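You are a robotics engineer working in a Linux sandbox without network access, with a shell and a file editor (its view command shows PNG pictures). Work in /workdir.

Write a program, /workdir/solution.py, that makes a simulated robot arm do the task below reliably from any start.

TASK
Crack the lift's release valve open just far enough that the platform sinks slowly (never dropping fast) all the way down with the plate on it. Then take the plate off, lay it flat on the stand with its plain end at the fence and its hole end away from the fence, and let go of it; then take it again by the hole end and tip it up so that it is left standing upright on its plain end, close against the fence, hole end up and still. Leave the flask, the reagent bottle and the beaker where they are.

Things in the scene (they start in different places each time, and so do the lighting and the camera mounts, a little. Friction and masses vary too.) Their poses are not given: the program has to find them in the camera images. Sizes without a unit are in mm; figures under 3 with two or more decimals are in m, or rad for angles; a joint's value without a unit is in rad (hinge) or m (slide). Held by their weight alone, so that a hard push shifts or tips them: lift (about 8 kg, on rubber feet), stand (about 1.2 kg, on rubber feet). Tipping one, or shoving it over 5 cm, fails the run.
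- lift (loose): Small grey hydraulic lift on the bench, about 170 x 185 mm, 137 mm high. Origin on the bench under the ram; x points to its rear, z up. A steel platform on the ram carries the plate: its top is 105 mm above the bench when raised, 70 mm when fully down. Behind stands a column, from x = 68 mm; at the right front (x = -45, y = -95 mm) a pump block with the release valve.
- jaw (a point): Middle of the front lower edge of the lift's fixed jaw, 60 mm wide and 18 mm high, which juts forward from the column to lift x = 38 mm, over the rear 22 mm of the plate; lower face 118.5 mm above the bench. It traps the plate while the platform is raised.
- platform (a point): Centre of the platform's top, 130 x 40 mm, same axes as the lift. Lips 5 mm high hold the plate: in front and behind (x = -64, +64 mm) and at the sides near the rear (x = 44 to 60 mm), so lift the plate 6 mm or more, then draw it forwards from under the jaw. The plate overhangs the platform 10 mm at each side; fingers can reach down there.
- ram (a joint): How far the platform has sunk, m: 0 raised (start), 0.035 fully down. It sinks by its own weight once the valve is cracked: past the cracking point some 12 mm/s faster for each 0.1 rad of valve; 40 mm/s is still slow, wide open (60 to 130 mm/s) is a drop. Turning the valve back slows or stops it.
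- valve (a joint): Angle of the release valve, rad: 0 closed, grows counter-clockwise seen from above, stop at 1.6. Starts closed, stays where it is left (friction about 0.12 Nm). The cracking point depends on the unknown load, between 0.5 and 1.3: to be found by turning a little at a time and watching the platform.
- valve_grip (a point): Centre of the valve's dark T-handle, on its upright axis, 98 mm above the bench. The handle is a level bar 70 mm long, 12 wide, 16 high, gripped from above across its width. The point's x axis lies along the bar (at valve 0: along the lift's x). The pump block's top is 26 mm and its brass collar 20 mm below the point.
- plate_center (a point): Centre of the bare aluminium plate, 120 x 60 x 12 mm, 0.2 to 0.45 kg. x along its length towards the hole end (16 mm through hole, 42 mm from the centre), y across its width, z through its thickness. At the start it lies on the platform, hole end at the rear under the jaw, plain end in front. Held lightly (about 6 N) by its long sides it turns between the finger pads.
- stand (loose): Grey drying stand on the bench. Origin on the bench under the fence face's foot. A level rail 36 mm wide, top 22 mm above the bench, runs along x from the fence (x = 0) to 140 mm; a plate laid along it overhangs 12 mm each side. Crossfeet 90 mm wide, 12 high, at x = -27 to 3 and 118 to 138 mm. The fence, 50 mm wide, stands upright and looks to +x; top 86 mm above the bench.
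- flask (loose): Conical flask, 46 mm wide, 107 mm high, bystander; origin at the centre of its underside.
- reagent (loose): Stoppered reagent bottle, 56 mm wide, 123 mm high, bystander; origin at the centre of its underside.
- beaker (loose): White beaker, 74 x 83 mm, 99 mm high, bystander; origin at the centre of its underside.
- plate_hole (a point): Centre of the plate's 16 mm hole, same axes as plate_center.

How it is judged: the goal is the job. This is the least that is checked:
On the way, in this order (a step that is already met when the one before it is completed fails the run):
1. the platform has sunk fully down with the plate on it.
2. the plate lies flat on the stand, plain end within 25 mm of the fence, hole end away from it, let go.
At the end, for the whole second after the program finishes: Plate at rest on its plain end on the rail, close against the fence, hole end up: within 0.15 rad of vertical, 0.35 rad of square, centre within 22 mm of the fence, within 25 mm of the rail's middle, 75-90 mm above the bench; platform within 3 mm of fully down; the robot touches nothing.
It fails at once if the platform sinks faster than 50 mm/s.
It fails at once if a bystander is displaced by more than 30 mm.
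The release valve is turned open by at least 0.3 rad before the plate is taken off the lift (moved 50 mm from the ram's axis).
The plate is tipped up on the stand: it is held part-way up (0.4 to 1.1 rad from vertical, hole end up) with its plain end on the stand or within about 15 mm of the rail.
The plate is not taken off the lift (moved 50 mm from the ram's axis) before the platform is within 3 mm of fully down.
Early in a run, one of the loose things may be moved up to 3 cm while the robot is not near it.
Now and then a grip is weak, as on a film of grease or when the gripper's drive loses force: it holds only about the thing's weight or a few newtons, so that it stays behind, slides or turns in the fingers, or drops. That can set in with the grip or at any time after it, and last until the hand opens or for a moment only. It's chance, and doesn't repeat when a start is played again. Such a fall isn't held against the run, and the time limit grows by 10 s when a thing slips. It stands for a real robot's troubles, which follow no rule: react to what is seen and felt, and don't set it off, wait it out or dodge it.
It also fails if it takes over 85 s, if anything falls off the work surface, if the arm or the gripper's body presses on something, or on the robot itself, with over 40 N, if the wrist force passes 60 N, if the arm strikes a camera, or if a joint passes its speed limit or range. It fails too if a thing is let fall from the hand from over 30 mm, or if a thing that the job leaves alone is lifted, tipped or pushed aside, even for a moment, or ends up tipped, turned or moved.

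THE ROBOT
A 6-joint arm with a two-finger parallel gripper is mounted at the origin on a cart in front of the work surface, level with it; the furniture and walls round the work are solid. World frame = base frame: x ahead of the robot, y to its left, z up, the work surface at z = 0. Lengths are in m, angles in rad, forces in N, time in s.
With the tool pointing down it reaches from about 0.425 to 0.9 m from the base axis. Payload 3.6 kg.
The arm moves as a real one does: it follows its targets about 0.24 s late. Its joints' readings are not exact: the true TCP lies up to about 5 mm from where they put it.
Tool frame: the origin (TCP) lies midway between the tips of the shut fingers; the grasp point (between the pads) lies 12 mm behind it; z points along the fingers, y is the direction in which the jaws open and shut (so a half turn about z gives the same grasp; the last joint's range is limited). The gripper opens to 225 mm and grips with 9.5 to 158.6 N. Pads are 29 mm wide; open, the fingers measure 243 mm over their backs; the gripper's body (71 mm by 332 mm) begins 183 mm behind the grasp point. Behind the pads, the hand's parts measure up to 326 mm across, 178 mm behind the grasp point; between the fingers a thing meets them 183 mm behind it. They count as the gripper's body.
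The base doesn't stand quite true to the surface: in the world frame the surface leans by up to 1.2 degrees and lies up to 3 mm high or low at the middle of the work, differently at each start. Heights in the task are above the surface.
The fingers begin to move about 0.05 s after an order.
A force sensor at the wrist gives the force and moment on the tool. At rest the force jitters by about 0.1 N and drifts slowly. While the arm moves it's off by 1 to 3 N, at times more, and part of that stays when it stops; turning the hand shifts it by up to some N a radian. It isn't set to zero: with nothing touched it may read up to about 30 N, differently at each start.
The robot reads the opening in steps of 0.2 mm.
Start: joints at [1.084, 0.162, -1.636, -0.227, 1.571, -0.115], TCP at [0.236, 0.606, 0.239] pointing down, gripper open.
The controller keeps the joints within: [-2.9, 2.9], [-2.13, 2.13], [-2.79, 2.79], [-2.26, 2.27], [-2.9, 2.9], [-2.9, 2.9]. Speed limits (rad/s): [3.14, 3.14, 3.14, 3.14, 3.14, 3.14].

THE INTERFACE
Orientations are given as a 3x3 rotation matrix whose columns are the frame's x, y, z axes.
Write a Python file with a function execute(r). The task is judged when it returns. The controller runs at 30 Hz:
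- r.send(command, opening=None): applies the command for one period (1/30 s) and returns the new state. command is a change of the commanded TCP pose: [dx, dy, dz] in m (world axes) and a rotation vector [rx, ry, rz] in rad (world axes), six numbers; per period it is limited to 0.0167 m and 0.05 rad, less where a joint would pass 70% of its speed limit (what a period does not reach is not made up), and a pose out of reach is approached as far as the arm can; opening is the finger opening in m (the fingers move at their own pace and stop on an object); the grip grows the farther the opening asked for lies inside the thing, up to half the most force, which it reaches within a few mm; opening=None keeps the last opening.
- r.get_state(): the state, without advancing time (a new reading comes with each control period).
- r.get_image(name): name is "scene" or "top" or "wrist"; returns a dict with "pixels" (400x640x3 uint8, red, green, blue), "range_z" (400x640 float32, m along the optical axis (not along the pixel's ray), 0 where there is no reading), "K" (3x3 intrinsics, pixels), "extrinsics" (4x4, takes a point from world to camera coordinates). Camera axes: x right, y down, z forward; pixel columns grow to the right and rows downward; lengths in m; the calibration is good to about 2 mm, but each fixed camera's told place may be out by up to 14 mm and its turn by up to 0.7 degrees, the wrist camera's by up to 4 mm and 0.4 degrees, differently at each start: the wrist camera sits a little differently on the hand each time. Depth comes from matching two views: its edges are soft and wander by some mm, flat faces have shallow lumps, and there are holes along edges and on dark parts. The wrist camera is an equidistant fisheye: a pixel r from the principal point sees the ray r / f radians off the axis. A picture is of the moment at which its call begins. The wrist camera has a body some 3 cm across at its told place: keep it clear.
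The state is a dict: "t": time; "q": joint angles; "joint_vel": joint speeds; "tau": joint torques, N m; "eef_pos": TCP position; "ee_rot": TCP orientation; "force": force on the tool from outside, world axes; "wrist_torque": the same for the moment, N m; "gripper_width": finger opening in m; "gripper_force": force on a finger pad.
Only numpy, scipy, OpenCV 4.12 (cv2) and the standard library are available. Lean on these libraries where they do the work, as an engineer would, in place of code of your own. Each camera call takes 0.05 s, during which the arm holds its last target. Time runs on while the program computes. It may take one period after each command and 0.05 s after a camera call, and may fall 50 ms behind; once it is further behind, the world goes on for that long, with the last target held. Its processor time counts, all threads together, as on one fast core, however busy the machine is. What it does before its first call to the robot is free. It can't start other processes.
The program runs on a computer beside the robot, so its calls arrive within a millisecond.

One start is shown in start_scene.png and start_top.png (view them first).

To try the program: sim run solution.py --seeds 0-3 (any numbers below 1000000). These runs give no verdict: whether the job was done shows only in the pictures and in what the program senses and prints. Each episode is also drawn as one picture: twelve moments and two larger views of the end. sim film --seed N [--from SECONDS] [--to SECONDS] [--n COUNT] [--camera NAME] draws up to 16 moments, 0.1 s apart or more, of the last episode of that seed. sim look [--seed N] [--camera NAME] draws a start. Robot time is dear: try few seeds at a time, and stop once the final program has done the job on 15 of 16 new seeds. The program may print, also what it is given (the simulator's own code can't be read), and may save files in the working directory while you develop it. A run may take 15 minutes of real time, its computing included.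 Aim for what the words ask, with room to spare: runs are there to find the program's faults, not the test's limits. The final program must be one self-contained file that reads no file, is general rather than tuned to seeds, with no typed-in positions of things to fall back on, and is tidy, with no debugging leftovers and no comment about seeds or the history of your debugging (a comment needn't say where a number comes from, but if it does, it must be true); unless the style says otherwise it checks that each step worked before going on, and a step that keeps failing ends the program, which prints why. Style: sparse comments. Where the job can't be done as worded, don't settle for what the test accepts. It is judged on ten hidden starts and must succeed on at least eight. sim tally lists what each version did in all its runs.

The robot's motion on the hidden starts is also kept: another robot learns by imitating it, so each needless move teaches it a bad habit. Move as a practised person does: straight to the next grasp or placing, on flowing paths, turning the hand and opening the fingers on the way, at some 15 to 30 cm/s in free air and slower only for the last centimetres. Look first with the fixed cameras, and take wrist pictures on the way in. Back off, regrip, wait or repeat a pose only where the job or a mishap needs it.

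View /workdir/start_scene.png

View /workdir/start_top.png

```bash
cd /workdir; ls -la; sim --help; sim run --help; sim look --help; sim film --help; nproc; python3 -c "import matplotlib; print('mpl')"
```

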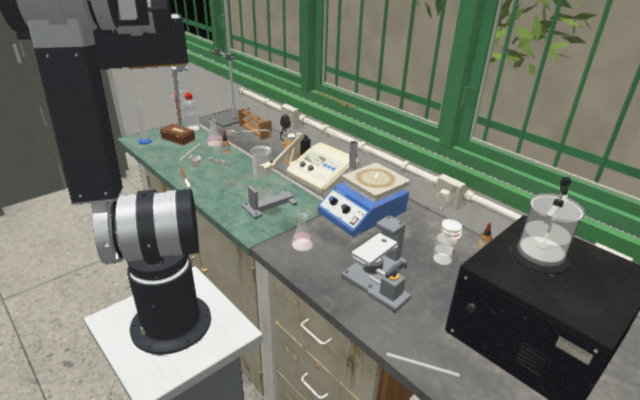

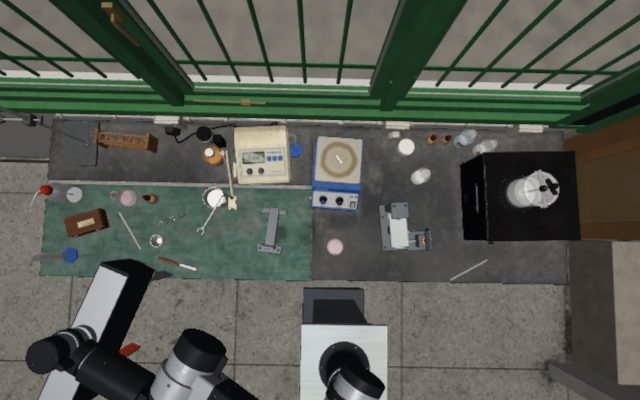

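```text
total 732
drwxr-xr-x  3 agent agent   4096 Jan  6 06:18 .
drwxr-xr-x 23 root  root    4096 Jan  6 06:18 ..
drwxr-xr-x  2 agent agent   4096 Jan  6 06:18 pics
-rw-r--r--  1 agent agent 397783 Jan  1  1970 start_scene.png
-rw-r--r--  1 agent agent 333850 Jan  1  1970 start_top.png
usage: sim [-h] {run,look,film,tally} ...

positional arguments:
  {run,look,film,tally}

options:
  -h, --help            show this help message and exit
usage: sim run [-h] [--seeds SEEDS] [--film] program

positional arguments:
  program

options:
  -h, --help     show this help message and exit
  --seeds SEEDS
  --film
usage: sim look [-h] [--seed SEED] [--camera CAMERA]

options:
  -h, --help       show this help message and exit
  --seed SEED
  --camera CAMERA
usage: sim film [-h] [--seed SEED] [--from START] [--to STOP] [--n N]
                [--camera CAMERA]

options:
  -h, --help       show this help message and exit
  --seed SEED
  --from START
  --to STOP
  --n N
  --camera CAMERA
4
Traceback (most recent call last):
  File "<string>", line 1, in <module>
    import matplotlib; print('mpl')
    ^^^^^^^^^^^^^^^^^
ModuleNotFoundError: No module named 'matplotlib'
```

```bash
cd /workdir; mkdir -p d; cat > cap.py <<'E'
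import numpy as np, pickle, time, os
def execute(r):
    s=r.get_state()
    d={'s':s}
    for n in ('scene','top','wrist'):
        d[n]=r.get_image(n)
    i=0
    while os.path.exists(f'/workdir/d/cap{i}.pkl'): i+=1
    pickle.dump(d,open(f'/workdir/d/cap{i}.pkl','wb'))
    np.set_printoptions(precision=4,suppress=True)
    print(i,s)
    for n in ('scene','top','wrist'): print(n,d[n]['K'],np.linalg.inv(d[n]['extrinsics']))
E
time sim run cap.py --seeds 0; ls pics d
```

```text
seed 0: ran (1.45 s)
  peaks (forces smoothed over 0.04 s; joint_speed as a share of its limit): {'wrist_N': 0.29, 'joint_speed': 0.0}
  printed:
    0 {'t': 0.0, 'q': array([ 1.0837,  0.1618, -1.6363, -0.2264,  1.5708, -0.1153]), 'joint_vel': array([ 0.0016, -0.0008, -0.0036, -0.0015, -0.0032, -0.0004]), 'tau': array([ -0.205 , -51.8037,  40.6771, -11.0209,  -0.0415,   0.0023]), 'eef_pos': array([0.236 , 0.6054, 0.238 ]), 'ee_rot': array([[ 0.3633,  0.9317, -0.0004],
           [ 0.9317, -0.3633, -0.0008],
           [-0.0009, -0.0001, -1.    ]]), 'force': array([  5.5429,  10.6171, -17.7813]), 'wrist_torque': array([ 0.259 , -0.3242, -0.1121]), 'gripper_force': 0.0, 'gripper_width': 0.224905}
    scene [[457.496    0.     318.6644]
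     [  0.     457.496  202.1678]
     [  0.       0.       1.    ]] [[ 0.7267 -0.3731  0.5769 -0.2675]
     [-0.6857 -0.3419  0.6426 -0.8182]
     [-0.0425 -0.8625 -0.5042  0.8193]
     [ 0.      0.      0.      1.    ]]
    top [[373.0442   0.     319.852 ]
     [  0.     373.0442 203.8615]
     [  0.       0.       1.    ]] [[-0.003  -0.9974  0.0715  0.4862]
     [-0.9999  0.0037  0.0099  0.1149]
     [-0.0101 -0.0715 -0.9974  1.413 ]
     [ 0.      0.      0.      1.    ]]
    wrist [[309.7069   0.     321.0391]
     [  0.     309.7069 196.9291]
     [  0.       0.       1.    ]] [[ 0.9318 -0.3551 -0.0751  0.2798]
     [-0.3629 -0.9121 -0.1909  0.6794]
     [-0.0008  0.2051 -0.9787  0.5316]
     [ 0.      0.      0.      1.    ]]
1 run
d:
cap0.pkl

pics:

real	0m14.609s
user	0m0.063s
sys	0m0.028s
```

```bash
cd /workdir; time sim run cap.py --seeds 1-7 | grep -A0 -E "seed|^    [0-9]"; ls pics d; cat > v.py <<'E'
import pickle,cv2,numpy as np,sys
rows=[]
for i in range(8):
    d=pickle.load(open(f'd/cap{i}.pkl','rb'))
    rows.append(np.hstack([d[n]['pixels'][:,:,::-1] for n in ('scene','top','wrist')]))
cv2.imwrite('a.png',np.vstack(rows[:4]));cv2.imwrite('b.png',np.vstack(rows[4:]))
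E
python3 v.py
```

View /workdir/a.png

View /workdir/b.png

```text
seed 1: ran (1.45 s)
--
    2 {'t': 0.0, 'q': array([ 1.0837,  0.1618, -1.6363, -0.2264,  1.5708, -0.1153]), 'joint_vel': array([-0.0007,  0.0005, -0.0024, -0.0001,  0.0034,  0.0028]), 'tau': array([ -0.8489, -50.8634,  46.0313, -11.1021,  -0.0751,   0.0054]), 'eef_pos': array([0.236 , 0.6054, 0.238 ]), 'ee_rot': array([[ 0.3633,  0.9317, -0.0004],
--
seed 2: ran (1.45 s)
--
    3 {'t': 0.0, 'q': array([ 1.0837,  0.1618, -1.6363, -0.2264,  1.5708, -0.1153]), 'joint_vel': array([-0.001 , -0.0012,  0.0023,  0.0015,  0.002 , -0.0026]), 'tau': array([ -0.0513, -60.8416,  40.6357, -11.0014,  -0.0309,  -0.0036]), 'eef_pos': array([0.236 , 0.6053, 0.238 ]), 'ee_rot': array([[ 0.3633,  0.9317, -0.0004],
--
seed 3: ran (1.45 s)
--
    1 {'t': 0.0, 'q': array([ 1.0837,  0.1618, -1.6363, -0.2264,  1.5708, -0.1153]), 'joint_vel': array([-0.0015,  0.0016,  0.0002,  0.002 , -0.0006, -0.0016]), 'tau': array([  0.903 , -60.8673,  40.6185, -10.9924,   0.0563,  -0.0009]), 'eef_pos': array([0.236 , 0.6053, 0.238 ]), 'ee_rot': array([[ 0.3633,  0.9317, -0.0004],
--
seed 4: ran (1.45 s)
--
    4 {'t': 0.0, 'q': array([ 1.0837,  0.1618, -1.6363, -0.2264,  1.5708, -0.1153]), 'joint_vel': array([-0.0005,  0.0009, -0.0015, -0.0014, -0.0014,  0.001 ]), 'tau': array([ -0.5607, -59.5585,  46.0227, -11.1012,  -0.06  ,  -0.0025]), 'eef_pos': array([0.236 , 0.6054, 0.238 ]), 'ee_rot': array([[ 0.3633,  0.9317, -0.0004],
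--
seed 5: ran (1.45 s)
--
    7 {'t': 0.0, 'q': array([ 1.0837,  0.1618, -1.6363, -0.2264,  1.5708, -0.1153]), 'joint_vel': array([ 0.0009,  0.0035, -0.0019, -0.0028,  0.0009, -0.0003]), 'tau': array([ -0.2993, -52.0974,  45.8285, -10.9916,  -0.0601,   0.0027]), 'eef_pos': array([0.236 , 0.6054, 0.238 ]), 'ee_rot': array([[ 0.3633,  0.9317, -0.0004],
--
seed 6: ran (1.45 s)
--
    5 {'t': 0.0, 'q': array([ 1.0837,  0.1618, -1.6363, -0.2264,  1.5708, -0.1153]), 'joint_vel': array([-0.0019,  0.0029,  0.0002, -0.002 , -0.0008,  0.0007]), 'tau': array([ -0.8047, -51.1368,  40.8159, -11.0733,  -0.0762,   0.0028]), 'eef_pos': array([0.236 , 0.6054, 0.238 ]), 'ee_rot': array([[ 0.3633,  0.9317, -0.0004],
--
seed 7: ran (1.45 s)
--
    6 {'t': 0.0, 'q': array([ 1.0837,  0.1619, -1.6363, -0.2264,  1.5708, -0.1153]), 'joint_vel': array([-0.0011,  0.0002, -0.001 , -0.0008,  0.0027, -0.0017]), 'tau': array([  0.2101, -52.2726,  45.8006, -10.9672,  -0.0161,  -0.0072]), 'eef_pos': array([0.236 , 0.6054, 0.238 ]), 'ee_rot': array([[ 0.3633,  0.9317, -0.0004],
d:
cap0.pkl
cap1.pkl
cap2.pkl
cap3.pkl
cap4.pkl
cap5.pkl
cap6.pkl
cap7.pkl

pics:

real	0m23.657s
user	0m0.070s
sys	0m0.021s
```

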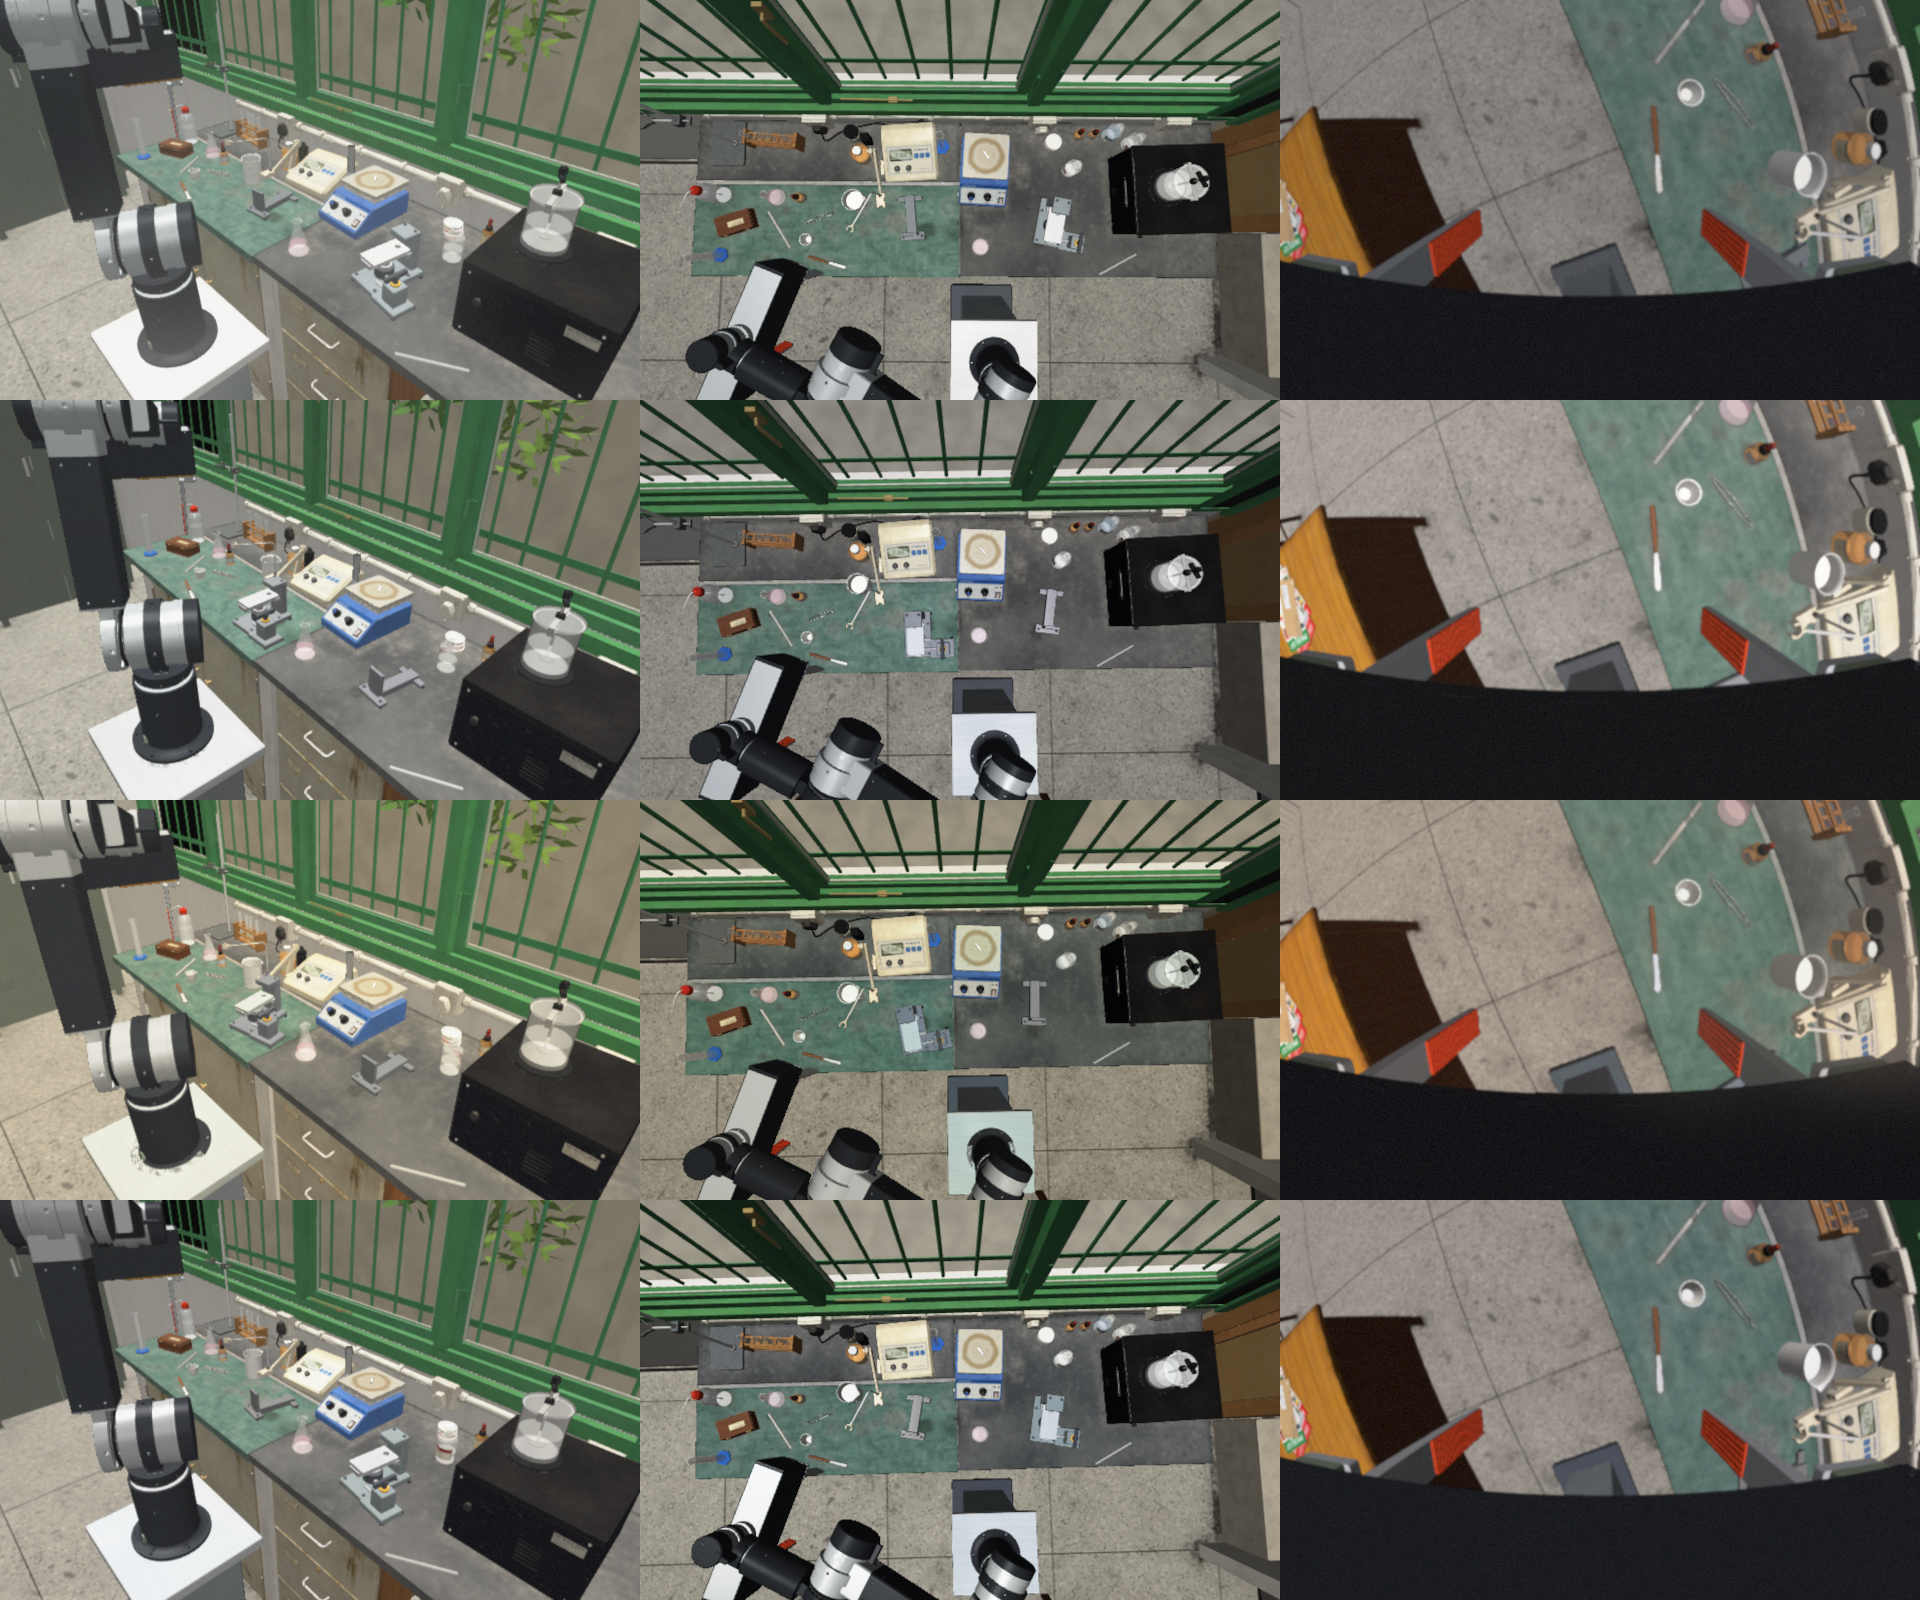

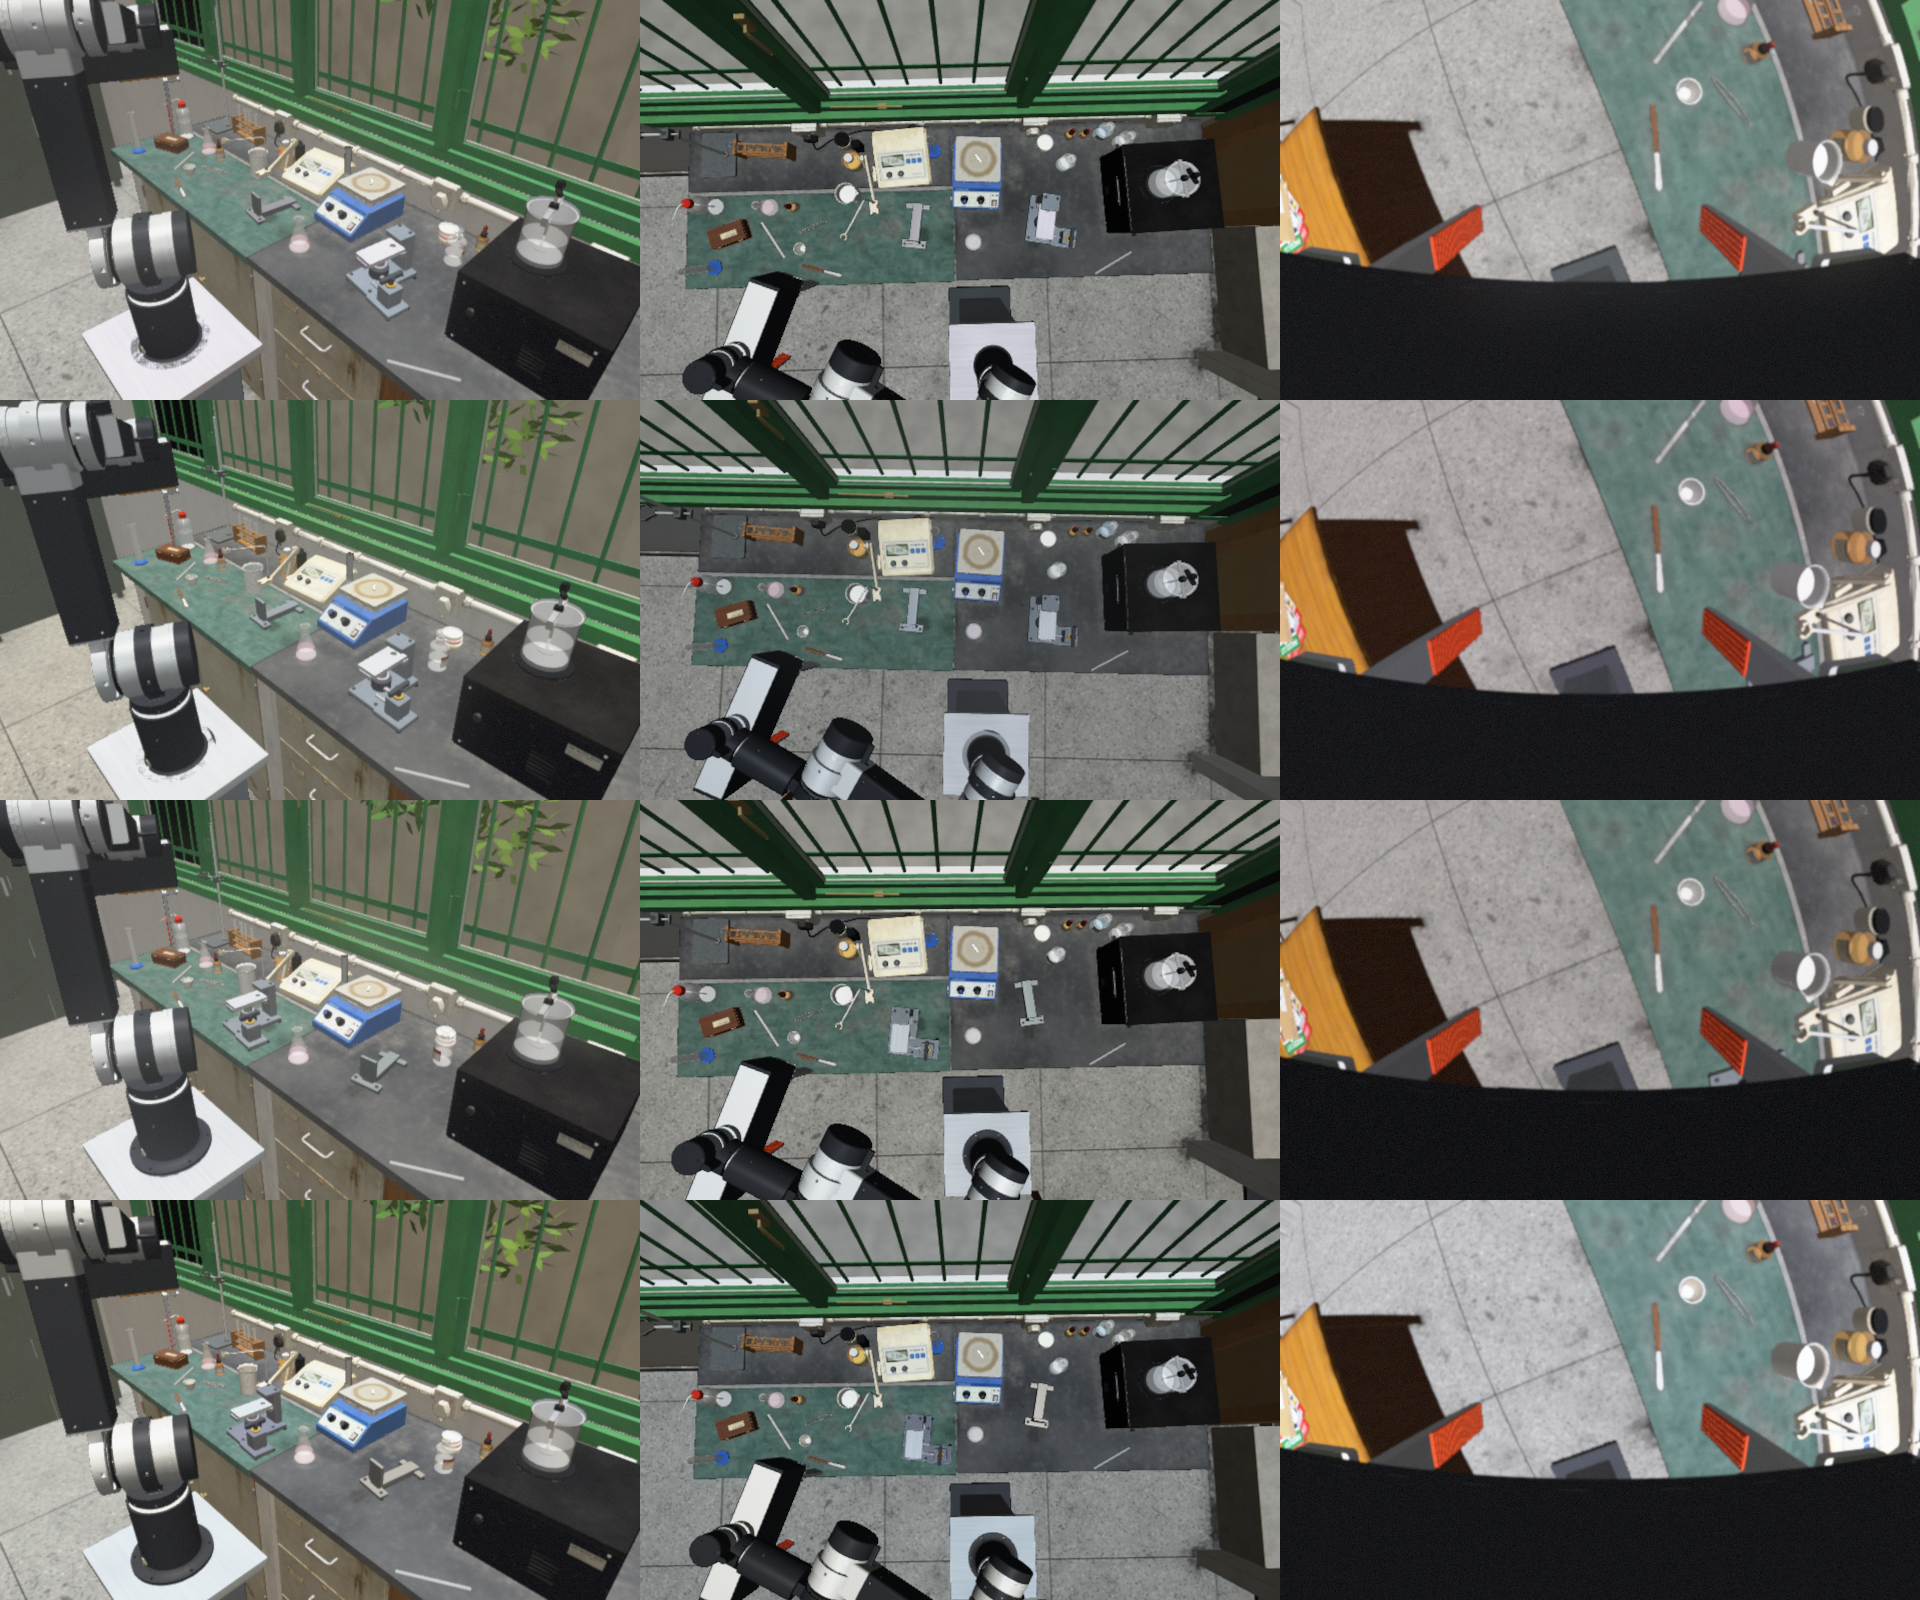

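```bash
cd /workdir; cat > u.py <<'E'
import pickle,cv2,numpy as np
np.set_printoptions(precision=4,suppress=True,linewidth=160)
def cloud(im,fish=False):
    K=im['K'];z=im['range_z'];v,u=np.mgrid[:400,:640]
    x=(u-K[0,2])/K[0,0];y=(v-K[1,2])/K[1,1]
    if fish:
        r=np.hypot(x,y)+1e-9;s=np.tan(np.minimum(r,1.5))/r;x=x*s;y=y*s
    P=np.stack([x*z,y*z,z],-1);T=np.linalg.inv(im['extrinsics'])
    return P@T[:3,:3].T+T[:3,3],z>0
def hm(P,ok,x0,x1,y0,y1,res,col=None):
    p=P[ok];o=np.argsort(p[:,2]);p=p[o]
    H=int((x1-x0)/res);W=int((y1-y0)/res)
    i=((x1-p[:,0])/res).astype(int);j=((y1-p[:,1])/res).astype(int)
    m=(i>=0)&(i<H)&(j>=0)&(j<W)&(p[:,2]<0.3)
    im=np.zeros((H,W,3),np.uint8)
    c=cv2.applyColorMap(np.clip((p[:,2]+.02)/.17*255,0,255).astype(np.uint8)[:,None],cv2.COLORMAP_TURBO)[:,0] if col is None else col[ok][o][:,::-1]
    im[i[m],j[m]]=c[m]
    return im
E
cat > v.py <<'E'
from u import *
rows=[]
for i in range(3):
    d=pickle.load(open(f'd/cap{i}.pkl','rb'))
    rows.append(np.hstack([cv2.resize(hm(*cloud(d[n]),.35,.95,-.6,.6,.004),None,fx=3,fy=3,interpolation=0) for n in ('scene','top')]))
cv2.imwrite('a.png',np.vstack(rows))
E
python3 v.py
```

View /workdir/a.png

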